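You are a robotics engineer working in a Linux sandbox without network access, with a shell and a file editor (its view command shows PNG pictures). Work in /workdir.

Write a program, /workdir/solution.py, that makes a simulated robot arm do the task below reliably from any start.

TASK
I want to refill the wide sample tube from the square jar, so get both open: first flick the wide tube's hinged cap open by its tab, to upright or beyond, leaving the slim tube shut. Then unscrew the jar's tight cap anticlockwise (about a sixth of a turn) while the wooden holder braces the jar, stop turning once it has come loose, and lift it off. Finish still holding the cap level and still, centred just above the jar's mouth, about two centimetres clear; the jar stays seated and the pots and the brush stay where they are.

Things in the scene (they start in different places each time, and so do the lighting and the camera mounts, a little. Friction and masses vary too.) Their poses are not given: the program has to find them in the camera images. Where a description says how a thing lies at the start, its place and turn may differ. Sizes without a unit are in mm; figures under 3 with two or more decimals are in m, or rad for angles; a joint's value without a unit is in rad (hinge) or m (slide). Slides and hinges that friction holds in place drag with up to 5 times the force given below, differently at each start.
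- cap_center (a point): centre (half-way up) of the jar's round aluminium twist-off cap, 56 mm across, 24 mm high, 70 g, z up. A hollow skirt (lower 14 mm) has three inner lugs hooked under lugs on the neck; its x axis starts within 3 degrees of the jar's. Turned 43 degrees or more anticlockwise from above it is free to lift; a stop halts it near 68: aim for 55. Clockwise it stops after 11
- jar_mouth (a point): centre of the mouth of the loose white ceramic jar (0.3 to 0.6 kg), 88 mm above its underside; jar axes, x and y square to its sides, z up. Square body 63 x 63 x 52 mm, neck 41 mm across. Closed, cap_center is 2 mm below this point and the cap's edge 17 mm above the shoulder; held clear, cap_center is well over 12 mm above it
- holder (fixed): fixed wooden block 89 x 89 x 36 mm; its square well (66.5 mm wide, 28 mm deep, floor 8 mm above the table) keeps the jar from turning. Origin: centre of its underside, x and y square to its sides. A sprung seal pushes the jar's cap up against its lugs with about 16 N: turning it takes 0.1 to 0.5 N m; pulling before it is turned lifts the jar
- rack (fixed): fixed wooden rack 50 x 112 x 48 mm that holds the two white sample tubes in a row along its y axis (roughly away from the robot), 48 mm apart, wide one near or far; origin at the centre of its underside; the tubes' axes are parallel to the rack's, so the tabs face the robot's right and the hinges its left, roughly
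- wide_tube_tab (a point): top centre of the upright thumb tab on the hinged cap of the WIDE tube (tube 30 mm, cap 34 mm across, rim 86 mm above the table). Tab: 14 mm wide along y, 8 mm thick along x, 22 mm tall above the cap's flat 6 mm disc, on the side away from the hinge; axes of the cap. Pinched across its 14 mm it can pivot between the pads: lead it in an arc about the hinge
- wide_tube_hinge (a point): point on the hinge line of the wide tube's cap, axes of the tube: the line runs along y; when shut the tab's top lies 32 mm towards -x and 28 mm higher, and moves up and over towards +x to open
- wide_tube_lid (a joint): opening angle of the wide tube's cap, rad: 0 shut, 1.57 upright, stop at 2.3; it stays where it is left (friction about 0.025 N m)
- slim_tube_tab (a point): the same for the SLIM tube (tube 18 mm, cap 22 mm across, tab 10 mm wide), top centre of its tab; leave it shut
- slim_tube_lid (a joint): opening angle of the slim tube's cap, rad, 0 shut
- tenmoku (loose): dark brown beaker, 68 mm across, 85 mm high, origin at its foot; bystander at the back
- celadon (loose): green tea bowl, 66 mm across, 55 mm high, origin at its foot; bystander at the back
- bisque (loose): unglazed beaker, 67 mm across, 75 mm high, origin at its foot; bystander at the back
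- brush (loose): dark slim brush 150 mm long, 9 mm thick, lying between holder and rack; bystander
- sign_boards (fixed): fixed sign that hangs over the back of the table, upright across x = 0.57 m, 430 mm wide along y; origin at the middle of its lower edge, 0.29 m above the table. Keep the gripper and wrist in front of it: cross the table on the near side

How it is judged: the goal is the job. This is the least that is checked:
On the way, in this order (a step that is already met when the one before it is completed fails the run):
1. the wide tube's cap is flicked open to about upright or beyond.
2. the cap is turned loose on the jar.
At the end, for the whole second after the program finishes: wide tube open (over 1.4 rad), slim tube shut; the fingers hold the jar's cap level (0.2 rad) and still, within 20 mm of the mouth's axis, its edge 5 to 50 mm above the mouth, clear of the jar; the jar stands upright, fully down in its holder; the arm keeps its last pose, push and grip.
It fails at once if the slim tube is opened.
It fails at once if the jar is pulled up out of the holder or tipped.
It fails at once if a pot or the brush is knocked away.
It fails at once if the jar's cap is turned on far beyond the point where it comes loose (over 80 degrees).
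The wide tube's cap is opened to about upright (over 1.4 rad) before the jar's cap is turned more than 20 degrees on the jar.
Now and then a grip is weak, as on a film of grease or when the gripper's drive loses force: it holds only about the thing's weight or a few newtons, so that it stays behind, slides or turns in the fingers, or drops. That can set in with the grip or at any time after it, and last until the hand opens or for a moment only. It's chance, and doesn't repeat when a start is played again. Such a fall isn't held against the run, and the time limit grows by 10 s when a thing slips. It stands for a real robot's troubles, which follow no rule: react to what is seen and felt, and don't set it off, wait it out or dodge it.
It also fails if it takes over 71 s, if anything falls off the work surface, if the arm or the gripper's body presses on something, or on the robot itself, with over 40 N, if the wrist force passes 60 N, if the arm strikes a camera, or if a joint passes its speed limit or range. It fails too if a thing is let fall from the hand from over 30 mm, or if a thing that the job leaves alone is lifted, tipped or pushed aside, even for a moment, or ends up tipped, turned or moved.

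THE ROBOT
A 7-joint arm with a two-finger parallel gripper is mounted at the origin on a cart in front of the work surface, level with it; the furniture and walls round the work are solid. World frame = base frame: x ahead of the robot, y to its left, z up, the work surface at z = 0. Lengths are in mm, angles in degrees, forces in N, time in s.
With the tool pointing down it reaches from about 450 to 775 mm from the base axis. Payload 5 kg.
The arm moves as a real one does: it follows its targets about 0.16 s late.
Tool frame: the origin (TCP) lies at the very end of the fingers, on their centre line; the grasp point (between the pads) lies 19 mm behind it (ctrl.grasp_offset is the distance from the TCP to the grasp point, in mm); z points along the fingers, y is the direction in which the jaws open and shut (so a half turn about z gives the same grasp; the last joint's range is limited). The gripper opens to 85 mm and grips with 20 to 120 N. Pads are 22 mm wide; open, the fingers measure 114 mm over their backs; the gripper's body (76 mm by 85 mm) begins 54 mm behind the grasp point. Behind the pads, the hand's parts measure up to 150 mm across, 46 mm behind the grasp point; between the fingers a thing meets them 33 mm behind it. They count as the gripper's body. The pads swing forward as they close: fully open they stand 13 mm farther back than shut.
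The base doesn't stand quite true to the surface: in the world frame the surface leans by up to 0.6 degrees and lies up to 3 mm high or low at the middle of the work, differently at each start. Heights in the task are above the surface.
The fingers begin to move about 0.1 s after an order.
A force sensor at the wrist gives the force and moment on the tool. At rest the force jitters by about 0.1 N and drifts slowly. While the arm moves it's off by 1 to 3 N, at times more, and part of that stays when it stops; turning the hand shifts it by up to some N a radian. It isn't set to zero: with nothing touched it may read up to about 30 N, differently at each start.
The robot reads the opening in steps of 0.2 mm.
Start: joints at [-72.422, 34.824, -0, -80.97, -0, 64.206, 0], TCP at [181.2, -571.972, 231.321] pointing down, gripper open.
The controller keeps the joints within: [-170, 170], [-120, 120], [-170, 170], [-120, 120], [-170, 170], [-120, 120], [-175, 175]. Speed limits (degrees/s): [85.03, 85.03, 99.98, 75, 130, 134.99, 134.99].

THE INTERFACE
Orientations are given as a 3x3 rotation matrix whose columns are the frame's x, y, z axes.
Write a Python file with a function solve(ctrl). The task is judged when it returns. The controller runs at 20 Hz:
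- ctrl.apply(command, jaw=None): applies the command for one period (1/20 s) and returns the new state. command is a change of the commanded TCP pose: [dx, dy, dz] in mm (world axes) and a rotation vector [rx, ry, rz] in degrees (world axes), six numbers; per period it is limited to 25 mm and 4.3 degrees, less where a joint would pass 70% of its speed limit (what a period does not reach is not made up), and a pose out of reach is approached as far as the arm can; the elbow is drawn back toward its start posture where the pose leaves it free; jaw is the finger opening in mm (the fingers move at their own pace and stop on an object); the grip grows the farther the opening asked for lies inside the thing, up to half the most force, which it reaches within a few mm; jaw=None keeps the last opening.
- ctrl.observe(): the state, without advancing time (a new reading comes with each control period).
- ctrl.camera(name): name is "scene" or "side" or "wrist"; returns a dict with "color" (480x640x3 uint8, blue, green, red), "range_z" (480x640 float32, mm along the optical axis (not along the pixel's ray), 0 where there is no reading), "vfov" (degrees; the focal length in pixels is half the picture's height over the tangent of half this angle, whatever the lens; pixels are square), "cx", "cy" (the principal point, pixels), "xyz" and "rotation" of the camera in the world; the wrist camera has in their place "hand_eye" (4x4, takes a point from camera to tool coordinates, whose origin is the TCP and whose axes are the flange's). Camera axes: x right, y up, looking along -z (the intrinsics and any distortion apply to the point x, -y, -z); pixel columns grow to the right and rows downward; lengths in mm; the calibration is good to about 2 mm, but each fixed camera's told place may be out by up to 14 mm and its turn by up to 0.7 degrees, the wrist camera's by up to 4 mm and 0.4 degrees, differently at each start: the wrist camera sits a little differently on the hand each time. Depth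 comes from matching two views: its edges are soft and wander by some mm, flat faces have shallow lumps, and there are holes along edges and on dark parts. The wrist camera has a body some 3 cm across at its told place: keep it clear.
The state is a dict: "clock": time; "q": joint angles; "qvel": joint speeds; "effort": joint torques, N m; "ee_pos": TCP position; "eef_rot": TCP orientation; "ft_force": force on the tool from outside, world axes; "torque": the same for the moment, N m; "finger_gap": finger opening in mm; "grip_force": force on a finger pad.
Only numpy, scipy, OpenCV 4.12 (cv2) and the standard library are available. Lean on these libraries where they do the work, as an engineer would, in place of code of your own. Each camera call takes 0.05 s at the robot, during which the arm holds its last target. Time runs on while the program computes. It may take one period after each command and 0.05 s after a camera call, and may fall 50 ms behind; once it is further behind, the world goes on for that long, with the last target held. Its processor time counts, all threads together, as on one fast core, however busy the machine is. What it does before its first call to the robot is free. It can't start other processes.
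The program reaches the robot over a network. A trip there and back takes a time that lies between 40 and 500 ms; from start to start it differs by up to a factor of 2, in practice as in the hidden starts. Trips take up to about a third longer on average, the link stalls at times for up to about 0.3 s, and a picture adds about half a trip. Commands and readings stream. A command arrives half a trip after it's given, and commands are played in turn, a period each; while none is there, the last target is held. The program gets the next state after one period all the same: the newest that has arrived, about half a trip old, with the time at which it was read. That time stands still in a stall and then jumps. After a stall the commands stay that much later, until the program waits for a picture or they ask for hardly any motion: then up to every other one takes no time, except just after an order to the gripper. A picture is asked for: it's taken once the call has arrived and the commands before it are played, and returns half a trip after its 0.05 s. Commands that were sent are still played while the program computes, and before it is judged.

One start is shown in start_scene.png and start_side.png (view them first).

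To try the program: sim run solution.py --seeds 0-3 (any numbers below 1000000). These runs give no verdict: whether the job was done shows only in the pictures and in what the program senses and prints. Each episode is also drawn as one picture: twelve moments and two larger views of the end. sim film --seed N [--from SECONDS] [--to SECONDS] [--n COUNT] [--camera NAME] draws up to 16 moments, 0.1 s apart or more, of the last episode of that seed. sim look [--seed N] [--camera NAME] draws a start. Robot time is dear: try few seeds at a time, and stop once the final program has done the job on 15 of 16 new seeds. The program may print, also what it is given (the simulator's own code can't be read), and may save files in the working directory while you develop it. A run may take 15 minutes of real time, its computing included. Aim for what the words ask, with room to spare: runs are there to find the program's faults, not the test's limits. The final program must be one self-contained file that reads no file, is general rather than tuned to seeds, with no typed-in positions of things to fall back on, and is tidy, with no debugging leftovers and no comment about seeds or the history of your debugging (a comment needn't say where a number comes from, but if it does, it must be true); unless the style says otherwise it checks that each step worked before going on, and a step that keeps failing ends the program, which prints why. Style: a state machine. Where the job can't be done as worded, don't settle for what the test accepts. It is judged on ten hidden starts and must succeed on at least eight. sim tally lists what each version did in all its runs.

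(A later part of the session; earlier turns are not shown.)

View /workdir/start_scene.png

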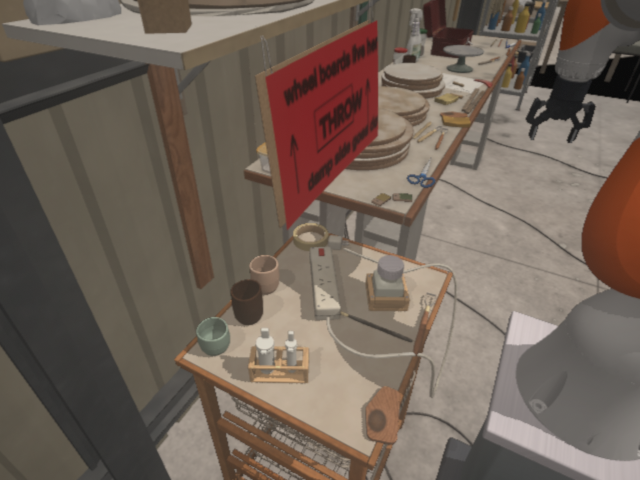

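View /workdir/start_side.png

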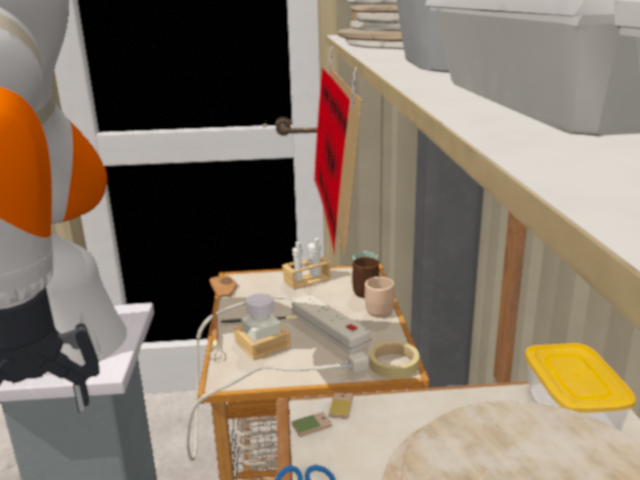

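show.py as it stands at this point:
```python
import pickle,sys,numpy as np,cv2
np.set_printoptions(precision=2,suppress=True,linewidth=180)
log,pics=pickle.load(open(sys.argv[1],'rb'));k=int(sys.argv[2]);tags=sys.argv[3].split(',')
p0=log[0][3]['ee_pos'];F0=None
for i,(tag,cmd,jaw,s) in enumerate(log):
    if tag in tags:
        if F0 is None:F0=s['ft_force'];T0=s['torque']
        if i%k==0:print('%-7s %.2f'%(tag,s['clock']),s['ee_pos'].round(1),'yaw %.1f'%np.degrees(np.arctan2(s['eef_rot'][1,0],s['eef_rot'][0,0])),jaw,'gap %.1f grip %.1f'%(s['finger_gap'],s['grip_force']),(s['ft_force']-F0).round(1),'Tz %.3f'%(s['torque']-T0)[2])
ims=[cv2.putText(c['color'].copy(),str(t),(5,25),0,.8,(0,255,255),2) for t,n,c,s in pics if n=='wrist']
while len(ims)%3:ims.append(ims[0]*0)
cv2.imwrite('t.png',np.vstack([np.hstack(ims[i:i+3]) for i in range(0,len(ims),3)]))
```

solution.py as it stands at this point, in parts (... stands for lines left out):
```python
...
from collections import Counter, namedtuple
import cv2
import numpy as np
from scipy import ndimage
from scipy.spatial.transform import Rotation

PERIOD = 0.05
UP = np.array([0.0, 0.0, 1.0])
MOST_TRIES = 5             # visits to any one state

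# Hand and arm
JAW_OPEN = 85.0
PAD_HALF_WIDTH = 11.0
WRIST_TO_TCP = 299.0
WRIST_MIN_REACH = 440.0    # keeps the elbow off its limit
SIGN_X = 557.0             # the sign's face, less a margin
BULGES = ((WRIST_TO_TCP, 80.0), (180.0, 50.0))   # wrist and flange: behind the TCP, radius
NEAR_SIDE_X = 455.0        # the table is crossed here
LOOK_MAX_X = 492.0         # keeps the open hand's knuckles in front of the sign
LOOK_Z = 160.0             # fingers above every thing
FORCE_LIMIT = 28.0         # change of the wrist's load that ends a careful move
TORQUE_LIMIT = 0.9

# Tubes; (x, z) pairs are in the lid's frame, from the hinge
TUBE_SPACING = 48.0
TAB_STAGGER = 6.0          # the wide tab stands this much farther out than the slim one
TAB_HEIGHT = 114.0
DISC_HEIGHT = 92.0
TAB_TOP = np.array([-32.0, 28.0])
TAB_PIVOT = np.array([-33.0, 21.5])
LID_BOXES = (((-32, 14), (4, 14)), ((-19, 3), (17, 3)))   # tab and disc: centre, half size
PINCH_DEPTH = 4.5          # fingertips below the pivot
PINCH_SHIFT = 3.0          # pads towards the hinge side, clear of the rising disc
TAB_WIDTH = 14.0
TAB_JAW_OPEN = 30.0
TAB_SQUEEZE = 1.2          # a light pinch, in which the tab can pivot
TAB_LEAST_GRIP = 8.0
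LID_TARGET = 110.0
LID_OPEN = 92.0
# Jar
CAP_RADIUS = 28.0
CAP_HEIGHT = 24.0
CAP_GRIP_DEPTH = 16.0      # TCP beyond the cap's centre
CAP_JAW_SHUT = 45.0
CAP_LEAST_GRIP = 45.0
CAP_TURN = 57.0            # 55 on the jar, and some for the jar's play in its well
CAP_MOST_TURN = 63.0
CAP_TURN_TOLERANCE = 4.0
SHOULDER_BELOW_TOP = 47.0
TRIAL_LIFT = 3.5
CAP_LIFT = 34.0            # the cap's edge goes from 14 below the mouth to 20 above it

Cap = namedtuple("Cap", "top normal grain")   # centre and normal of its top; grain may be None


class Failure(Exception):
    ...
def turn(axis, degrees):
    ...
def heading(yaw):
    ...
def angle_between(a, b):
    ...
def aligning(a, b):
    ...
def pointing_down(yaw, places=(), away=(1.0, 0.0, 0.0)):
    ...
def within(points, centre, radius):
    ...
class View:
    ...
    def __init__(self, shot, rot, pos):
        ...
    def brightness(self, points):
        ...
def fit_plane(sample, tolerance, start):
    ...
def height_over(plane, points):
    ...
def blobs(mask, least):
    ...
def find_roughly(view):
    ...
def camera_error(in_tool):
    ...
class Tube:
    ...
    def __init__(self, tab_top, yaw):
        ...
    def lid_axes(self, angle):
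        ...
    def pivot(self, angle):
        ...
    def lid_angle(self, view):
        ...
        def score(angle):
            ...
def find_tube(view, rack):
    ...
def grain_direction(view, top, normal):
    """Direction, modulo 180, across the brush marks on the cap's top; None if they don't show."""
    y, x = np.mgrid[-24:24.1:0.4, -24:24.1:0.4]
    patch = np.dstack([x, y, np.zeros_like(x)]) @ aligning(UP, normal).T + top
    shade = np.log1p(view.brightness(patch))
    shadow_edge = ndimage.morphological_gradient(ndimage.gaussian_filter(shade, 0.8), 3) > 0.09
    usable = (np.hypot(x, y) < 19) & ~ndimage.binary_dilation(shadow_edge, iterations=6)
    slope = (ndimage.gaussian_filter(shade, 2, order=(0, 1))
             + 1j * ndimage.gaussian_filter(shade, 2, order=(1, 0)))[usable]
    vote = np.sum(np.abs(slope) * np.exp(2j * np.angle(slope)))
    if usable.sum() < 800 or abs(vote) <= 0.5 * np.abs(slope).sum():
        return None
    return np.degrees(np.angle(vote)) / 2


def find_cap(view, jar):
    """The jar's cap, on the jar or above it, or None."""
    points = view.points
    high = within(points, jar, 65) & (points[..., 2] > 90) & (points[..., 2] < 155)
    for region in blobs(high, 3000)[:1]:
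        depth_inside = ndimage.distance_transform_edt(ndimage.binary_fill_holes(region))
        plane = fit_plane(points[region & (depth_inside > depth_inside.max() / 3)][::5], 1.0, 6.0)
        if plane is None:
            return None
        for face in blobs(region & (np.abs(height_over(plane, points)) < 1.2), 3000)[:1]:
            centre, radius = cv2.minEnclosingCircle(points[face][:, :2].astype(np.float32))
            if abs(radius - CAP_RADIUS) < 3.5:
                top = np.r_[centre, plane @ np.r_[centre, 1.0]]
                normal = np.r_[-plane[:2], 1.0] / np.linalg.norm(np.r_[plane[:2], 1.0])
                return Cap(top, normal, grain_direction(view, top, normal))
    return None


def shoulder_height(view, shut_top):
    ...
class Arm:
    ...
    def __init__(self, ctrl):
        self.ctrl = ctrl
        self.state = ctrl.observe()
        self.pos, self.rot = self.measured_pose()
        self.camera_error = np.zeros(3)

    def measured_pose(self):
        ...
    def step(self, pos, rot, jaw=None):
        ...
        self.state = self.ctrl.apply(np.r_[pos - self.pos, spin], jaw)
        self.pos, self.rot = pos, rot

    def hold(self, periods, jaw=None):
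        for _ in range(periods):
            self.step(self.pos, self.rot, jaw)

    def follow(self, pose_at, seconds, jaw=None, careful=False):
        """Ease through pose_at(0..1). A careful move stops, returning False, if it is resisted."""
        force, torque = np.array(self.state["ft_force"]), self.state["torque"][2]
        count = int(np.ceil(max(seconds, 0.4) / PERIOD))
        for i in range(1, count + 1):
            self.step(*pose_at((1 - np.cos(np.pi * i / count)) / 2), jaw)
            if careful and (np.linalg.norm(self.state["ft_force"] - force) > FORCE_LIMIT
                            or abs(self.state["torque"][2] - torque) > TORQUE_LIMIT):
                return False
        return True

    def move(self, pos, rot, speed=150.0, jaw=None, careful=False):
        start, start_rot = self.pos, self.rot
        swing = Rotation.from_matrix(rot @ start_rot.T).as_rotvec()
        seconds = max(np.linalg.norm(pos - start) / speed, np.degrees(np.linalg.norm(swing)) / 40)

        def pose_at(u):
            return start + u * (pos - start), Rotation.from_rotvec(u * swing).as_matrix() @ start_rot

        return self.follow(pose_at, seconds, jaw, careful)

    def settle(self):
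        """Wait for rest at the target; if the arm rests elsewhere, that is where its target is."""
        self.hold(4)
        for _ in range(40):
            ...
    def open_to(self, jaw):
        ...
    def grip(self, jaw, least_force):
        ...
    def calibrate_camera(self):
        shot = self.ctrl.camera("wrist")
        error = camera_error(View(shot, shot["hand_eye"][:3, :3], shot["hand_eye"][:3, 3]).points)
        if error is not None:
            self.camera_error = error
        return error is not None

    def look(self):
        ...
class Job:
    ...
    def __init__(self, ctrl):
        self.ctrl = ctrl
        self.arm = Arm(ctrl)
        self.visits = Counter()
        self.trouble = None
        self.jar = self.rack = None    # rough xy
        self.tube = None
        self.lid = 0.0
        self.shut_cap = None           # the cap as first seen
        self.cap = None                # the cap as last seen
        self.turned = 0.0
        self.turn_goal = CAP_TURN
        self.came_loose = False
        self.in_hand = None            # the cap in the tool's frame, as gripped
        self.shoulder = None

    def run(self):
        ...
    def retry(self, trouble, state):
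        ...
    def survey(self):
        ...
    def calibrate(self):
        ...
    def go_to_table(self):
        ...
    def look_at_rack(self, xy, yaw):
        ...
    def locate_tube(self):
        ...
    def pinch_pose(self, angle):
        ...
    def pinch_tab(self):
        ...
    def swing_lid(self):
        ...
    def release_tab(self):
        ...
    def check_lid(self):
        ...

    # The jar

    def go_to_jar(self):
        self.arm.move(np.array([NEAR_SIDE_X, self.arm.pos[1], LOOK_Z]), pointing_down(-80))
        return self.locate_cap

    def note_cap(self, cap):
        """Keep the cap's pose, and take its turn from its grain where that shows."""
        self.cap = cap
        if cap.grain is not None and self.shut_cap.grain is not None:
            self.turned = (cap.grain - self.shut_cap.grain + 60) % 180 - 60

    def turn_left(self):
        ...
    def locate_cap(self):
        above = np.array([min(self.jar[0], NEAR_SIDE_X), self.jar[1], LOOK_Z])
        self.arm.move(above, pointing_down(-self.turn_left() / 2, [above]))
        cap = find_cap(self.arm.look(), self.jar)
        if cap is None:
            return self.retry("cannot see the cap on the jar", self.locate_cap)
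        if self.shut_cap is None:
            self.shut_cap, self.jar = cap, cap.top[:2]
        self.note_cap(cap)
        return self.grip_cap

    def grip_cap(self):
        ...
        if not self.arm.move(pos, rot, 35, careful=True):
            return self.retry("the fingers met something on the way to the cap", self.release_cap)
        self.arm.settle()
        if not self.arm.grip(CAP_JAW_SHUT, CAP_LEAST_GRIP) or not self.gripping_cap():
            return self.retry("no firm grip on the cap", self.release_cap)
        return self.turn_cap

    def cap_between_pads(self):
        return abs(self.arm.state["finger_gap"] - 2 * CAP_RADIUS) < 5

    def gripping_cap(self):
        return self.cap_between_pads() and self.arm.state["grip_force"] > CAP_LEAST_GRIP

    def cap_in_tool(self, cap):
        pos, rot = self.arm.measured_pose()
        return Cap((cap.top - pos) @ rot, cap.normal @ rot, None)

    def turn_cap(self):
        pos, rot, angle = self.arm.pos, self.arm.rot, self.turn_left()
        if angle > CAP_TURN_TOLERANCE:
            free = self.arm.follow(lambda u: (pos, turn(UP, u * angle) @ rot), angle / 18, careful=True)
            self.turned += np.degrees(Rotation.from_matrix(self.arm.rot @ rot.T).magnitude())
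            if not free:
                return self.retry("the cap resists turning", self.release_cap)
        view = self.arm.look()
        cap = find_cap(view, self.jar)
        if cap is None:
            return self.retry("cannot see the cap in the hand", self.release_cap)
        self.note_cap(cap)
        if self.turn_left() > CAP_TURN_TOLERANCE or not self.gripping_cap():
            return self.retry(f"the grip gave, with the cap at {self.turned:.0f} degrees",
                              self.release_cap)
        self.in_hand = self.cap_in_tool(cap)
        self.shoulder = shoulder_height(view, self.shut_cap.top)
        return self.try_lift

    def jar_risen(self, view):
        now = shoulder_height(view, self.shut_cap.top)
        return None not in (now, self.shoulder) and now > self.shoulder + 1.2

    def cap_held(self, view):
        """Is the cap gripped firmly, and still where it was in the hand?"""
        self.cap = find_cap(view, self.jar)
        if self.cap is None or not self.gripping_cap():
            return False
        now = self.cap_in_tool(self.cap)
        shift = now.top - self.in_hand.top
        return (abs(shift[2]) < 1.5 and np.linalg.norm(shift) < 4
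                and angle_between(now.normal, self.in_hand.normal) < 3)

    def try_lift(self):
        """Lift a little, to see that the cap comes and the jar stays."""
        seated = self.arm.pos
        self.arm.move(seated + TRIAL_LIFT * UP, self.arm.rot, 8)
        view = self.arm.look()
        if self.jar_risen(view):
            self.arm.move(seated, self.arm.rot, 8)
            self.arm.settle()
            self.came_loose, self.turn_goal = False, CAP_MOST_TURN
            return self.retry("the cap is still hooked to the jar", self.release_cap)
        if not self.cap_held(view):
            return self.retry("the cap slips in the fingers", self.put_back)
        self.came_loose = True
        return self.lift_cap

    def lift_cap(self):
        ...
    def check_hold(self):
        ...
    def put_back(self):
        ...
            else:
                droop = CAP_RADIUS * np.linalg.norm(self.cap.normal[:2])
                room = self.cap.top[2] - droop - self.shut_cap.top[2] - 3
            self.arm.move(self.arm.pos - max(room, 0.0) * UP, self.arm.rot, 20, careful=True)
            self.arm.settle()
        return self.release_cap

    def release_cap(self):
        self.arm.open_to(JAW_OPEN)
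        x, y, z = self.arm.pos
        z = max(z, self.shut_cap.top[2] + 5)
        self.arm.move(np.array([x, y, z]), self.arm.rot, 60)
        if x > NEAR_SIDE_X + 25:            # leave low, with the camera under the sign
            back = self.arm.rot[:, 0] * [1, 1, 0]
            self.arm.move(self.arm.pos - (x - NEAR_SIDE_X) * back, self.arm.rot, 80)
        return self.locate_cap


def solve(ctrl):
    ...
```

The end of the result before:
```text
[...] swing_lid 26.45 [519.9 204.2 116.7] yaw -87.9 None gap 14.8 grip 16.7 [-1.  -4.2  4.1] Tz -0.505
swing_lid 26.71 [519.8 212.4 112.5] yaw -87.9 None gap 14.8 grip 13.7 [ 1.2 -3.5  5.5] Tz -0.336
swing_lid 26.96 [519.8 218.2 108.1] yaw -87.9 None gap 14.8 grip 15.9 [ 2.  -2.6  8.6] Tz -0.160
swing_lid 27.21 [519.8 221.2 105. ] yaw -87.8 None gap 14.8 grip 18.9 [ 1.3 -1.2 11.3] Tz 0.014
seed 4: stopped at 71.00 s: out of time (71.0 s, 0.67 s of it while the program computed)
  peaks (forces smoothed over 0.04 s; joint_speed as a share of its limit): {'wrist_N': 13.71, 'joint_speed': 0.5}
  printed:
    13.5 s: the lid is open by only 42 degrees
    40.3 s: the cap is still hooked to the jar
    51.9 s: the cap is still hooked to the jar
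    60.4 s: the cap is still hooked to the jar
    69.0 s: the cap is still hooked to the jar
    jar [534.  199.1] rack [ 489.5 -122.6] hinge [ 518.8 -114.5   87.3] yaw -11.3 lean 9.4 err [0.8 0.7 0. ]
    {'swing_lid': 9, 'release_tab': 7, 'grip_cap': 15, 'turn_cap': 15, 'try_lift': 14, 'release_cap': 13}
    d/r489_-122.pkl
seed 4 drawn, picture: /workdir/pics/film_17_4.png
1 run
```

```bash
cd /workdir; python3 show.py d/r489_-122.pkl 6 turn_cap,try_lift | head -50; cat > sh.py <<'E'
from solution import *
import pickle,glob,sys
np.set_printoptions(precision=1,suppress=True,linewidth=160)
ims=[]
for f in sys.argv[1:]:
  c0=None;print(f)
  for t,n,c,s in pickle.load(open(f,'rb'))[1]:
    if t=='calibrate': err=camera_error(View(c,c['hand_eye'][:3,:3],c['hand_eye'][:3,3]).points)
    if t in('locate_cap','turn_cap','try_lift','check_hold'):
        class C:
            observe=lambda _:s; camera=lambda _,n:c; apply=lambda _,a,b:s
        a=Arm(C());a.camera_error=err;v=a.look();cap=find_cap(v,s['ee_pos'] if c0 is None else c0.top) or find_cap(v,s['ee_pos']+[60,0,0])
        c0=c0 or cap
        P=v.points;ring=within(P,c0.top,42)&~within(P,c0.top,26)&(abs(P[...,2]-c0.top[2]+47)<9)
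        print(t,cap and (cap.top,cap.normal*57,cap.grain and round(cap.grain,1)),ring.sum(),np.percentile(P[ring][:,2]-c0.top[2],[10,30,50,70,90]) if ring.any() else '')
        h=cv2.applyColorMap(np.clip(np.nan_to_num(P[...,2]-c0.top[2]+75)*5,0,255).astype(np.uint8),cv2.COLORMAP_TURBO);col=c['color'].copy();col[ring]=(0,255,0)
        if len(ims)<6:ims.append(np.vstack([col,h]))
cv2.imwrite('t.png',np.hstack(ims[:4]))
E
python3 sh.py d/r489_-122.pkl d/r458_-54.pkl d/r447_-94.pkl d/r463_166.pkl d/r518_217.pkl
```

View /workdir/t.png

```text
turn_cap 30.94 [537.2 197.4  80.5] yaw -28.3 45.0 gap 54.7 grip 63.9 [ 1.2 -0.4 -0.2] Tz -0.072
turn_cap 31.24 [537.4 197.6  80.5] yaw -26.5 45.0 gap 54.7 grip 63.6 [ 3.5  1.  -2.5] Tz 0.032
turn_cap 31.54 [537.4 197.7  80.5] yaw -22.4 45.0 gap 54.7 grip 63.5 [ 3.9  1.4 -2. ] Tz 0.012
turn_cap 31.84 [537.4 197.7  80.5] yaw -16.3 45.0 gap 54.7 grip 63.6 [ 3.6  1.8 -1.6] Tz 0.001
turn_cap 32.14 [537.4 197.7  80.6] yaw -8.9 45.0 gap 54.7 grip 63.6 [ 3.1  2.6 -1.9] Tz -0.005
turn_cap 32.44 [537.  197.5  80.2] yaw -0.7 57.5 gap 57.4 grip 0.2 [  3.8   1.1 -13.2] Tz 0.088
turn_cap 32.74 [537.2 197.7  80.3] yaw 7.6 57.5 gap 57.4 grip 1.1 [  6.1   3.6 -12.3] Tz 0.121
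turn_cap 33.04 [537.1 197.7  80.2] yaw 15.2 57.5 gap 57.4 grip 1.0 [  5.2   2.9 -12.8] Tz 0.117
turn_cap 33.34 [537.1 197.7  80.2] yaw 21.5 57.5 gap 57.4 grip 1.1 [  5.    3.7 -12.3] Tz 0.106
turn_cap 33.64 [537.1 197.7  80.3] yaw 26.0 57.5 gap 57.4 grip 1.2 [  5.    3.6 -12.4] Tz 0.119
turn_cap 33.94 [537.1 197.7  80.2] yaw 28.2 57.5 gap 57.4 grip 1.1 [  4.7   3.6 -12.9] Tz 0.127
turn_cap 34.24 [537.1 197.7  80.3] yaw 28.5 45.0 gap 57.4 grip 1.0 [  5.1   3.7 -12.8] Tz 0.095
turn_cap 34.54 [537.2 198.   80.5] yaw 28.5 45.0 gap 54.7 grip 61.9 [ 3.5  5.9 -6.3] Tz 0.130
turn_cap 34.84 [537.1 197.8  80.3] yaw 28.5 45.0 gap 56.2 grip 11.1 [  3.3   3.3 -13.5] Tz 0.165
turn_cap 35.14 [537.  197.6  80.2] yaw 28.5 45.0 gap 56.6 grip 4.6 [  3.4   2.6 -12.8] Tz 0.162
turn_cap 35.44 [537.  197.6  80.4] yaw 28.5 45.0 gap 54.7 grip 62.9 [-1.5  0.5 -0.1] Tz 0.120
turn_cap 35.74 [537.  197.6  80.4] yaw 28.5 45.0 gap 54.7 grip 62.9 [-1.5  0.5 -0.5] Tz 0.116
turn_cap 36.04 [537.  197.6  80.4] yaw 28.5 45.0 gap 54.7 grip 62.8 [-1.3  0.3 -0.4] Tz 0.113
try_lift 36.61 [536.9 197.6  80.7] yaw 28.5 45.0 gap 54.7 grip 63.5 [  3.1   1.8 -15.3] Tz 0.102
try_lift 36.91 [536.8 197.4  83.1] yaw 28.5 45.0 gap 54.7 grip 64.1 [  4.1   0.9 -18.5] Tz 0.097
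try_lift 37.21 [536.8 197.4  83.5] yaw 28.5 45.0 gap 54.7 grip 64.1 [  4.2   1.3 -18.4] Tz 0.088
try_lift 37.51 [536.8 197.4  83.5] yaw 28.5 45.0 gap 54.7 grip 64.1 [  4.    1.  -18.5] Tz 0.090
try_lift 38.14 [536.8 197.4  83. ] yaw 28.5 45.0 gap 54.7 grip 64.1 [  4.   1. -18.] Tz 0.096
try_lift 38.44 [536.9 197.5  80.5] yaw 28.5 45.0 gap 54.7 grip 65.3 [ 0.9  0.4 -6.5] Tz 0.101
try_lift 38.74 [537.  197.6  80.4] yaw 28.5 45.0 gap 54.7 grip 65.9 [-1.4  0.  -0.4] Tz 0.075
try_lift 39.04 [537.  197.6  80.4] yaw 28.5 45.0 gap 54.7 grip 65.9 [-1.5 -0.2 -0.4] Tz 0.062
try_lift 39.34 [537.  197.5  80.4] yaw 28.5 45.0 gap 54.7 grip 65.9 [-1.3 -0.1 -0.7] Tz 0.069
try_lift 39.64 [537.  197.6  80.4] yaw 28.5 45.0 gap 54.7 grip 65.9 [-1.3 -0.3 -0.6] Tz 0.071
try_lift 39.94 [537.  197.6  80.4] yaw 28.5 45.0 gap 54.7 grip 65.9 [-1.5 -0.3 -0.6] Tz 0.073
try_lift 40.19 [537.  197.6  80.4] yaw 28.5 45.0 gap 54.7 grip 65.9 [-1.6 -0.5 -0.7] Tz 0.061
turn_cap 49.55 [537.1 196.1  80.3] yaw -2.6 45.0 gap 54.7 grip 64.6 [ 1.5  0.9 -2.4] Tz -0.066
turn_cap 49.85 [537.3 196.4  80.4] yaw 2.1 45.0 gap 54.7 grip 64.4 [ 2.4  5.  -3.9] Tz 0.087
turn_cap 50.15 [537.3 196.4  80.4] yaw 3.0 45.0 gap 54.7 grip 64.3 [ 3.4  4.2 -4.3] Tz 0.052
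try_lift 50.70 [537.2 196.3  80.7] yaw 3.0 45.0 gap 54.7 grip 63.3 [  4.6   3.3 -14.2] Tz 0.027
try_lift 51.00 [536.9 196.2  83. ] yaw 3.0 45.0 gap 54.7 grip 64.2 [  5.1   3.  -18.9] Tz 0.096
try_lift 51.46 [537.  196.2  83.3] yaw 3.0 45.0 gap 54.7 grip 64.3 [  5.5   3.2 -17.8] Tz 0.078
try_lift 51.76 [537.1 196.3  80.8] yaw 3.0 45.0 gap 54.7 grip 65.0 [  5.4   4.7 -12.3] Tz 0.137
turn_cap 58.58 [538.3 196.9  80.4] yaw -0.0 45.0 gap 54.7 grip 64.2 [ 1.  -0.4 -2.2] Tz 0.046
try_lift 59.12 [538.3 196.9  80.4] yaw -0.0 45.0 gap 54.7 grip 64.0 [ 1.7 -0.1 -4. ] Tz 0.053
try_lift 59.42 [537.9 196.8  82.2] yaw 0.0 45.0 gap 54.7 grip 64.1 [  3.7   0.8 -18.6] Tz 0.088
try_lift 59.88 [537.9 196.8  83.4] yaw 0.0 45.0 gap 54.7 grip 64.1 [  3.9   0.8 -18.4] Tz 0.090
try_lift 60.17 [538.  196.7  81.6] yaw 0.0 45.0 gap 54.7 grip 64.1 [  3.7   0.8 -18.4] Tz 0.082
try_lift 67.60 [538.5 197.2  80.4] yaw -0.0 45.0 gap 54.7 grip 64.1 [ 0.9 -0.3 -2.2] Tz 0.053
try_lift 67.90 [538.2 197.   81.2] yaw 0.0 45.0 gap 54.7 grip 64.1 [  3.9   1.  -18.6] Tz 0.092
try_lift 68.36 [538.2 197.   83.4] yaw 0.0 45.0 gap 54.7 grip 64.1 [  3.8   0.7 -18.3] Tz 0.082
try_lift 68.66 [538.2 197.   82.5] yaw 0.0 45.0 gap 54.7 grip 64.1 [  3.8   0.8 -18.2] Tz 0.074
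try_lift 68.96 [538.4 197.1  80.4] yaw -0.0 45.0 gap 54.7 grip 65.7 [ 0.7 -0.2 -3.9] Tz 0.062
d/r489_-122.pkl
locate_cap (array([534. , 199.1, 107.8]), array([ 0.1,  0.2, 57. ]), None) 2099 [-52.3 -48.5 -47.4 -46.4 -42.8]
turn_cap (array([535.7, 196.9, 107.7]), array([ 0.3,  0.1, 57. ]), None) 4010 [-51.2 -48.5 -47.7 -46.9 -44.8]
try_lift (array([535.2, 196.8, 110.7]), array([ 0.2,  0.2, 57. ]), None) 4024 [-49.4 -45.8 -44.9 -44.2 -42.8]
locate_cap (array([534. , 196.2, 107.8]), array([ 0.3,  0.3, 57. ]), np.float32(-6.4)) 1560 [-52.8 -48.8 -47.5 -46.4 -42.1]
turn_cap (array([535.8, 196.5, 107.7]), array([ 0.1,  0.2, 57. ]), None) 3847 [-51.4 -48.6 -47.8 -47.1 -44.6]
try_lift (array([535.2, 196.2, 110.6]), array([ 0.1,  0.1, 57. ]), None) 3992 [-49.8 -46.  -45.1 -44.3 -42.8]
locate_cap (array([535.1, 196.8, 107.8]), array([ 0.2,  0.1, 57. ]), np.float32(-4.8)) 1573 [-52.3 -48.8 -47.5 -46.4 -42. ]
turn_cap (array([535.9, 197. , 107.6]), array([ 0.1,  0.1, 57. ]), None) 4077 [-51.3 -48.7 -47.8 -47.  -44.8]
try_lift (array([535.8, 197. , 110.6]), array([ 0.2, -0. , 57. ]), None) 4035 [-49.8 -46.3 -45.3 -44.6 -43.1]
locate_cap (array([535.3, 197.1, 107.8]), array([-0.1,  0.2, 57. ]), np.float32(-4.8)) 1643 [-52.7 -49.  -47.6 -46.5 -42.6]
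turn_cap (array([536.2, 197.3, 107.6]), array([ 0.4,  0.1, 57. ]), None) 3953 [-51.6 -48.8 -47.9 -47.1 -44.8]
try_lift (array([535.8, 197. , 110.5]), array([ 0.3,  0.2, 57. ]), None) 4077 [-49.8 -46.2 -45.2 -44.5 -43. ]
d/r458_-54.pkl
locate_cap (array([501.2, 223.2, 113.9]), array([-0.2,  0.1, 57. ]), None) 2135 [-52.9 -49.  -47.7 -46.8 -43.4]
turn_cap (array([501.6, 223.1, 113.7]), array([ 0.3,  0.1, 57. ]), np.float32(-13.3)) 6825 [-51.5 -48.6 -47.6 -46.9 -45.3]
try_lift (array([501.2, 222.6, 116.6]), array([ 0.3,  0.1, 57. ]), np.float32(-12.7)) 6690 [-51.7 -48.7 -47.7 -47.  -45.7]
check_hold (array([500.7, 222.8, 147.3]), array([-0.1,  0.2, 57. ]), np.float32(-13.0)) 5138 [-51.5 -48.7 -47.7 -46.9 -45.7]
check_hold (array([500.6, 222.9, 147.3]), array([ 0. ,  0.1, 57. ]), np.float32(-12.5)) 5098 [-51.6 -48.6 -47.7 -47.  -45.8]
d/r447_-94.pkl
locate_cap (array([437.5, 164.6, 108.7]), array([-0.3,  0.3, 57. ]), np.float32(-87.4)) 3512 [-52.4 -48.8 -47.5 -46.6 -44.7]
turn_cap (array([437.4, 164.5, 108.4]), array([-0.1,  0.6, 57. ]), np.float32(-30.4)) 7976 [-51.6 -48.4 -47.4 -46.7 -45.4]
try_lift (array([436.8, 164.4, 111.5]), array([-0.1,  0.6, 57. ]), np.float32(-30.3)) 7594 [-52.  -48.7 -47.5 -46.8 -45.6]
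check_hold (array([437.6, 165. , 142.6]), array([ 0.4,  0.1, 57. ]), np.float32(-30.5)) 5777 [-51.6 -48.5 -47.4 -46.7 -45.6]
check_hold (array([437.6, 164.8, 142.6]), array([ 0.2,  0.2, 57. ]), np.float32(-30.3)) 5783 [-51.8 -48.6 -47.5 -46.7 -45.6]
d/r463_166.pkl
locate_cap (array([418.7, -75.9, 107.6]), array([-0.1,  0.1, 57. ]), np.float32(79.5)) 3064 [-51.8 -48.7 -47.7 -47.  -44.1]
turn_cap (array([419. , -75.7, 107.6]), array([-0., -0., 57.]), np.float32(-42.8)) 8668 [-51.2 -48.2 -47.2 -46.3 -44.7]
try_lift (array([418.7, -75.5, 110.7]), array([ 0.1,  0. , 57. ]), np.float32(-42.6)) 8497 [-51.1 -48.2 -47.2 -46.3 -44.7]
check_hold (array([418.5, -75.7, 141.5]), array([ 0.3,  0.1, 57. ]), np.float32(-42.4)) 6478 [-51.4 -48.4 -47.3 -46.6 -45.2]
check_hold (array([418.7, -76. , 141.5]), array([ 0.4,  0.1, 57. ]), np.float32(-42.3)) 6497 [-51.5 -48.3 -47.4 -46.6 -45.2]
d/r518_217.pkl
locate_cap (array([466.7, -96.6, 106.4]), array([-0.7, -0.3, 57. ]), np.float32(-72.1)) 3119 [-51.9 -48.4 -47.3 -46.4 -43.8]
turn_cap (array([467. , -96.5, 106. ]), array([-0.3, -0.4, 57. ]), np.float32(-14.9)) 8403 [-51.6 -48.4 -47.3 -46.5 -45.1]
try_lift (array([466.6, -96.7, 109.1]), array([ 0. , -0.4, 57. ]), np.float32(-14.7)) 8167 [-51.5 -48.4 -47.3 -46.6 -45.2]
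check_hold (array([466.3, -96.8, 139.9]), array([ 0.4,  0.1, 57. ]), np.float32(-14.9)) 6354 [-51.6 -48.4 -47.3 -46.5 -45.1]
check_hold (array([466.3, -96.8, 139.9]), array([ 0.4,  0.3, 57. ]), np.float32(-14.6)) 6352 [-51.7 -48.3 -47.2 -46.4 -45.1]
```

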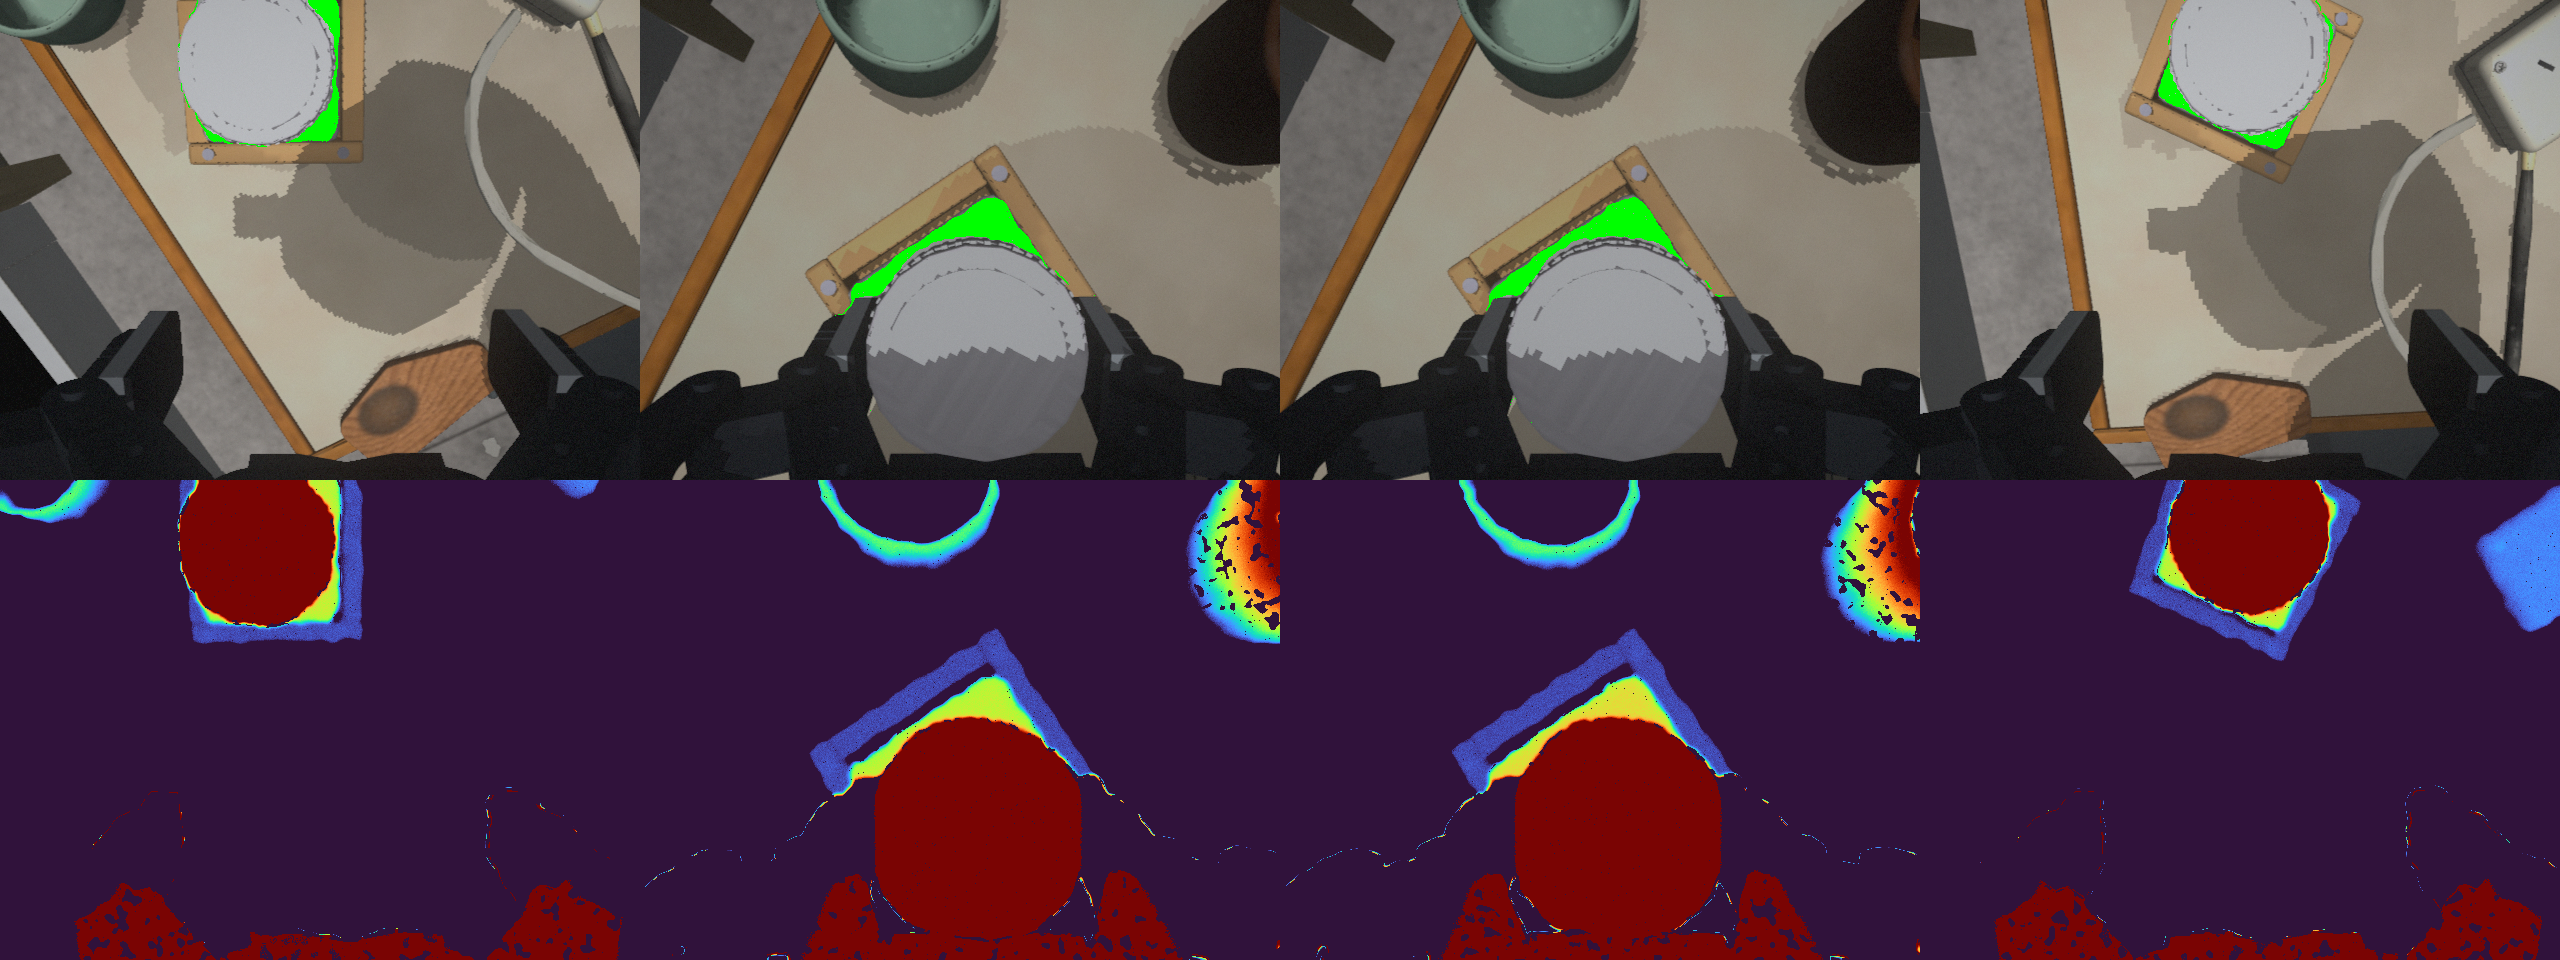

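```bash
cd /workdir; cat > gr2.py <<'E'
import solution
from solution import *
import pickle,glob,sys
ims=[]
def grain(view, top, normal):
    y, x = np.mgrid[-24:24.1:0.4, -24:24.1:0.4]
    patch = np.dstack([x, y, np.zeros_like(x)]) @ aligning(UP, normal).T + top
    shade = np.log1p(view.brightness(patch))
    edge = ndimage.morphological_gradient(ndimage.gaussian_filter(shade, 0.8), 3) > 0.07
    usable = (np.hypot(x, y) < 20) & ~ndimage.binary_dilation(edge, iterations=5)
    detail = ndimage.gaussian_filter(shade, 0.8) - ndimage.gaussian_filter(shade, 2.5)
    lim=2*np.median(abs(detail[usable]))/.67
    detail=np.clip(detail,-lim,lim)
    angles=np.arange(180.)
    x,y,d=x[usable],y[usable],detail[usable];d=d-d.mean()
    e=[]
    for a in np.radians(angles):
        b=((x*np.cos(a)+y*np.sin(a)+25)/.5).astype(int)
        e.append(np.sum(np.bincount(b,d)**2/(np.bincount(b)+20)))
    e=np.array(e);k=np.argmax(e);far=abs((angles-k+90)%180-90)>15
    ims.append(np.clip(128+100*detail/lim*usable,0,255).astype(np.uint8))
    return (k,round(e[k]/e[far].max(),1),round(e[k]/np.median(e),1),usable.sum(),old(view,top,normal))
old=solution.grain_direction;solution.grain_direction=grain
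for f in sorted(glob.glob('d/r*')):
  c0=None;print(f)
  for t,n,c,s in pickle.load(open(f,'rb'))[1]:
    if t in('locate_cap','turn_cap'):
        class C:
            observe=lambda _:s; camera=lambda _,n:c; apply=lambda _,a,b:s
        v=Arm(C()).look();cap=find_cap(v,s['ee_pos']+[30,0,0] if c0 is None else c0.top) or find_cap(v,s['ee_pos']+[60,0,0]);c0=c0 or cap
        print(t,cap.grain)
while len(ims)%9:ims.append(ims[0]*0)
cv2.imwrite('t.png',np.vstack([np.hstack(ims[i:i+9]) for i in range(0,len(ims),9)]))
E
python3 gr2.py
```

View /workdir/t.png

```text
d/r447_-94.pkl
locate_cap (np.int64(93), np.float64(21.2), np.float64(49.5), np.int64(7501), np.float32(-87.420494))
turn_cap (np.int64(150), np.float64(18.9), np.float64(82.4), np.int64(7719), np.float32(-30.41027))
d/r458_-54.pkl
locate_cap (np.int64(179), np.float64(1.1), np.float64(1.7), np.int64(7680), None)
turn_cap (np.int64(167), np.float64(14.5), np.float64(36.4), np.int64(6059), np.float32(-13.223591))
d/r463_166.pkl
locate_cap (np.int64(80), np.float64(10.1), np.float64(14.9), np.int64(6307), np.float32(79.54486))
turn_cap (np.int64(137), np.float64(20.8), np.float64(30.6), np.int64(7822), np.float32(-42.720955))
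d/r489_-122.pkl
locate_cap (np.int64(46), np.float64(1.0), np.float64(1.5), np.int64(7398), None)
turn_cap (np.int64(86), np.float64(7.0), np.float64(20.4), np.int64(6057), None)
locate_cap (np.int64(175), np.float64(1.1), np.float64(1.6), np.int64(6914), np.float32(-6.4283023))
turn_cap (np.int64(93), np.float64(11.9), np.float64(29.2), np.int64(6127), None)
locate_cap (np.int64(113), np.float64(1.0), np.float64(1.7), np.int64(6850), np.float32(-4.767608))
turn_cap (np.int64(93), np.float64(14.8), np.float64(31.5), np.int64(6185), None)
locate_cap (np.int64(0), np.float64(1.1), np.float64(1.7), np.int64(6812), np.float32(-4.789659))
turn_cap (np.int64(93), np.float64(12.3), np.float64(28.8), np.int64(6153), None)
d/r518_217.pkl
locate_cap (np.int64(107), np.float64(16.0), np.float64(51.0), np.int64(7825), np.float32(-72.089584))
turn_cap (np.int64(164), np.float64(22.5), np.float64(80.6), np.int64(7825), np.float32(-14.836353))
d/r550_169.pkl
locate_cap (np.int64(69), np.float64(17.0), np.float64(34.7), np.int64(7478), np.float32(65.09896))
turn_cap (np.int64(126), np.float64(22.8), np.float64(70.0), np.int64(7024), np.float32(-58.583736))
```

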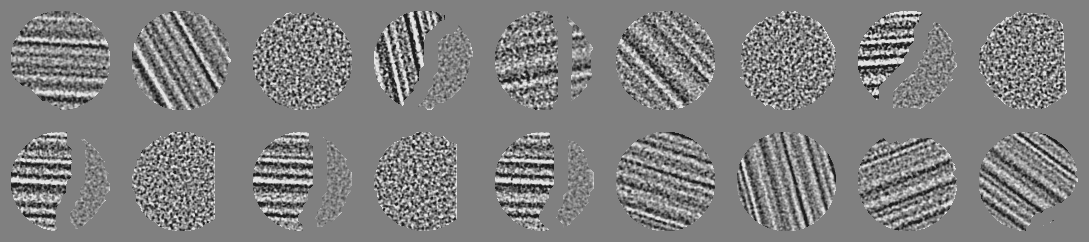

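```bash
cd /workdir; python3 - <<'E'
s=open('solution.py').read()
def rep(a,b):
    global s
    assert s.count(a)==1,a
    s=s.replace(a,b)
def between(a,b,new):
    global s
    i=s.index(a);j=s.index(b,i);s=s[:i]+new+s[j:]
between('    shadow_edge =','def find_cap','''    shadow_edge = ndimage.morphological_gradient(ndimage.gaussian_filter(shade, 0.8), 3) > 0.07
    usable = (np.hypot(x, y) < 20) & ~ndimage.binary_dilation(shadow_edge, iterations=5)
    if usable.sum() < 800:
        return None
    detail = (ndimage.gaussian_filter(shade, 0.8) - ndimage.gaussian_filter(shade, 2.5))[usable]
    limit = 3 * np.median(np.abs(detail))
    detail = np.clip(detail - np.median(detail), -limit, limit)
    x, y = x[usable], y[usable]

    def contrast(angle):
        """The marks add up only in strips that run along them."""
        strip = (2 * (x * np.cos(angle) + y * np.sin(angle)) + 50).astype(int)
        return np.sum(np.bincount(strip, detail) ** 2 / (np.bincount(strip) + 20))

    contrasts = np.array([contrast(angle) for angle in np.radians(np.arange(180))])
    best = int(np.argmax(contrasts))
    return best if contrasts[best] > 3 * np.roll(contrasts, -best)[16:-15].max() else None


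''')
rep('CAP_MOST_TURN = 63.0\n','CAP_EXTRA_TURN = 20.0      # a cap that is still hooked has this much room before its stop\n')
rep('TRIAL_LIFT = 3.5','TRIAL_LIFT = 2.5')
rep('self.shoulder + 1.2','self.shoulder + 0.9')
rep('abs(shift[2]) < 1.5','abs(shift[2]) < 1.3')
rep('MOST_TRIES = 5 ','MOST_TRIES = 6 ')
rep('''FORCE_LIMIT = 28.0         # change of the wrist's load that ends a careful move
TORQUE_LIMIT = 0.9
''','''CAMERA_RADIUS = 20.0
FORCE_LIMIT = 30.0         # change of the wrist's force that ends a careful move
''')
rep('CAP_TURN_TOLERANCE = 4.0\n','CAP_TURN_TOLERANCE = 4.0\nCAP_MOST_TORQUE = 0.9\n')
rep('def follow(self, pose_at, seconds, jaw=None, careful=False):','def follow(self, pose_at, seconds, careful=False, most_torque=np.inf):')
rep('/ 2), jaw)\n','/ 2))\n')
rep('> TORQUE_LIMIT','> most_torque')
rep('speed=150.0, jaw=None, careful=False','speed=150.0, careful=False')
rep('seconds, jaw, careful)','seconds, careful)')
rep('''        self.camera_error = np.zeros(3)
''','''        self.camera_error = np.zeros(3)
        self.camera_place = None       # in the tool's frame
''')
rep('''        error = camera_error(View(shot, shot["hand_eye"][:3, :3], shot["hand_eye"][:3, 3]).points)
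''','''        self.camera_place = shot["hand_eye"][:3, 3]
        error = camera_error(View(shot, shot["hand_eye"][:3, :3], self.camera_place).points)
''')
rep('''        self.turn_goal = CAP_TURN
''','''        self.grain_zero = None         # the grain's direction at turned = 0
''')
between('    def note_cap','    def cap_between_pads','''    def see_cap(self, view):
        """Update the cap's pose, and its turn if its grain shows; False if it is not found."""
        self.cap = find_cap(view, self.jar)
        if self.cap is not None and self.cap.grain is not None:
            if self.grain_zero is None:
                self.grain_zero = self.cap.grain - self.turned
            self.turned = (self.cap.grain - self.grain_zero + 60) % 180 - 60
        return self.cap is not None

    def turn_left(self):
        return 0.0 if self.came_loose else max(0.0, CAP_TURN - self.turned)

    def turning_attitude(self):
        """The hand starts half the turn short of straight ahead, so its lean serves throughout."""
        yaw = -self.turn_left() / 2
        return pointing_down(yaw, [self.jar], heading(yaw))

    def locate_cap(self):
        rot = self.turning_attitude()
        most_x = SIGN_X - CAMERA_RADIUS - (rot @ self.arm.camera_place)[0]
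        self.arm.move(np.array([min(self.jar[0], most_x), self.jar[1], LOOK_Z]), rot)
        if not self.see_cap(self.arm.look()):
            return self.retry("cannot see the cap on the jar", self.locate_cap)
        if self.shut_cap is None:
            self.shut_cap, self.jar = self.cap, self.cap.top[:2]
        return self.approach_cap

    def grip_pose(self):
        axis = self.cap.normal if angle_between(self.cap.normal, UP) > 2 else UP
        rot = aligning(UP, axis) @ self.turning_attitude()
        return self.cap.top - CAP_HEIGHT / 2 * axis + CAP_GRIP_DEPTH * rot[:, 2], rot

    def approach_cap(self):
        """Down first and then over the cap, so that the camera passes under the sign."""
        pos, rot = self.grip_pose()
        above = pos + 30 * UP
        self.arm.move(np.r_[self.arm.pos[:2], above[2]], rot, 70)
        self.arm.move(above, rot, 70)
        return self.grip_cap

    def grip_cap(self):
        pos, rot = self.grip_pose()
        if not self.arm.move(pos, rot, 35, careful=True):
            self.arm.move(self.arm.pos + 15 * UP, self.arm.rot, 35)
            return self.retry("the fingers met something on the way to the cap", self.release_cap)
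        self.arm.settle()
        gripped = self.arm.grip(CAP_JAW_SHUT, CAP_LEAST_GRIP)
        if not (gripped and self.see_cap(self.arm.look()) and self.gripping_cap()):
            return self.retry("no firm grip on the cap", self.release_cap)
        return self.turn_cap

''')
between('            free = self.arm.follow','        if self.turn_left() > CAP_TURN_TOLERANCE or','''            free = self.arm.follow(lambda u: (pos, turn(UP, u * angle) @ rot), angle / 18,
                                   careful=True, most_torque=CAP_MOST_TORQUE)
            self.turned += np.degrees(Rotation.from_matrix(self.arm.rot @ rot.T).magnitude())
            if not free:
                return self.retry("the cap resists turning", self.release_cap)
        view = self.arm.look()
        if not self.see_cap(view):
            return self.retry("cannot see the cap in the hand", self.release_cap)
''')
rep('self.in_hand = self.cap_in_tool(cap)','self.in_hand = self.cap_in_tool()')
rep('''    def cap_in_tool(self, cap):
        pos, rot = self.arm.measured_pose()
        return Cap((cap.top - pos) @ rot, cap.normal @ rot, None)''','''    def cap_in_tool(self):
        pos, rot = self.arm.measured_pose()
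        return Cap((self.cap.top - pos) @ rot, self.cap.normal @ rot, None)''')
rep('''        self.cap = find_cap(view, self.jar)
        if self.cap is None or not self.gripping_cap():
            return False
        now = self.cap_in_tool(self.cap)
''','''        if not self.see_cap(view) or not self.gripping_cap():
            return False
        now = self.cap_in_tool()
''')
rep('''            self.came_loose, self.turn_goal = False, CAP_MOST_TURN
''','''            self.came_loose, self.grain_zero = False, None
            self.turned = CAP_TURN - CAP_EXTRA_TURN
''')
between('    def release_cap','\n\ndef solve','''    def release_cap(self):
        """Let go and see how the cap lies, for a fresh grip."""
        self.arm.open_to(JAW_OPEN)
        if not self.see_cap(self.arm.look()):
            return self.retry("cannot see the cap on the jar", self.release_cap)
        return self.grip_cap
''')
rep('''        if self.shut_cap is None:
            self.shut_cap, self.jar = self.cap, self.cap.top[:2]
''','''        self.shut_cap, self.jar = self.cap, self.cap.top[:2]
''')
open('solution.py','w').write(s)
E
cat solution.py spy.py > dev.py
(cat dev.py; echo "SIGN_X=505.;LOOK_MAX_X=450.") > f1.py
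cat > f2.py <<'E'
def FAULT(s,t):
    if t=='swing_lid' and 28<s.n[t]<70: return 17
    if t=='turn_cap' and 30<s.n[t]<75: return 57.5
    if t=='check_hold' and s.n[t]<=4: return 60
    return s.jaw
E
cat dev.py f2.py > f2r.py
(cat dev.py; cat <<'E'
grain_direction=lambda *a:None
def FAULT(s,t):
    if t=='turn_cap' and 14<s.n[t]<62: return 60
    return s.jaw
E
) > f3.py
sim run f1.py --seeds 5; sim run f2r.py --seeds 4; sim run f3.py --seeds 7
```

```text
seed 5: ran (32.38 s, 0.7 s of it while the program computed)
  peaks (forces smoothed over 0.04 s; joint_speed as a share of its limit): {'wrist_N': 27.12, 'joint_speed': 0.5}
  printed:
    Done: lid open 98 degrees, cap turned 57 degrees and held 20 mm above the mouth.
    jar [444.2 -97.5] rack [550.7 169.6] hinge [518.8 187.3  84.2] yaw 2.1 lean 21.2 err [2.7 1.7 0. ]
    {'pinch_tab': 9, 'swing_lid': 29, 'release_tab': 13, 'grip_cap': 16, 'turn_cap': 18, 'try_lift': 17}
    d/r550_169.pkl
seed 5 drawn, picture: /workdir/pics/film_18_5.png
1 run
seed 4: ran (67.04 s, 1.51 s of it while the program computed)
  peaks (forces smoothed over 0.04 s; joint_speed as a share of its limit): {'wrist_N': 20.08, 'joint_speed': 0.43}
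  printed:
    13.6 s: the lid is open by only 42 degrees
    37.2 s: the grip gave, with the cap at 22 degrees
    55.9 s: the cap slips in the fingers
    Done: lid open 102 degrees, cap turned 60 degrees and held 20 mm above the mouth.
    jar [534.4 198.6] rack [ 489.5 -122.6] hinge [ 518.8 -114.5   87.3] yaw -11.3 lean 9.4 err [0.8 0.7 0. ]
    {'swing_lid': 9, 'release_tab': 7, 'grip_cap': 16, 'turn_cap': 20, 'release_cap': 8, 'try_lift': 18}
    d/r489_-122.pkl
seed 4 drawn, picture: /workdir/pics/film_19_4.png
1 run
seed 7: ran (49.38 s, 1.17 s of it while the program computed)
  peaks (forces smoothed over 0.04 s; joint_speed as a share of its limit): {'wrist_N': 15.68, 'joint_speed': 0.56}
  printed:
    29.4 s: the cap is still hooked to the jar
    36.6 s: the cap is still hooked to the jar
    39.5 s: no firm grip on the cap
    Done: lid open 98 degrees, cap turned 57 degrees and held 20 mm above the mouth.
    jar [419.8 -75.8] rack [463. 166.] hinge [456.7 187.   88.3] yaw -15.8 lean 0.0 err [-0.6 -0.4  0. ]
    {'swing_lid': 11, 'release_tab': 11, 'grip_cap': 15, 'turn_cap': 16, 'try_lift': 16, 'release_cap': 16}
    d/r463_166.pkl
seed 7 drawn, picture: /workdir/pics/film_20_7.png
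1 run
```

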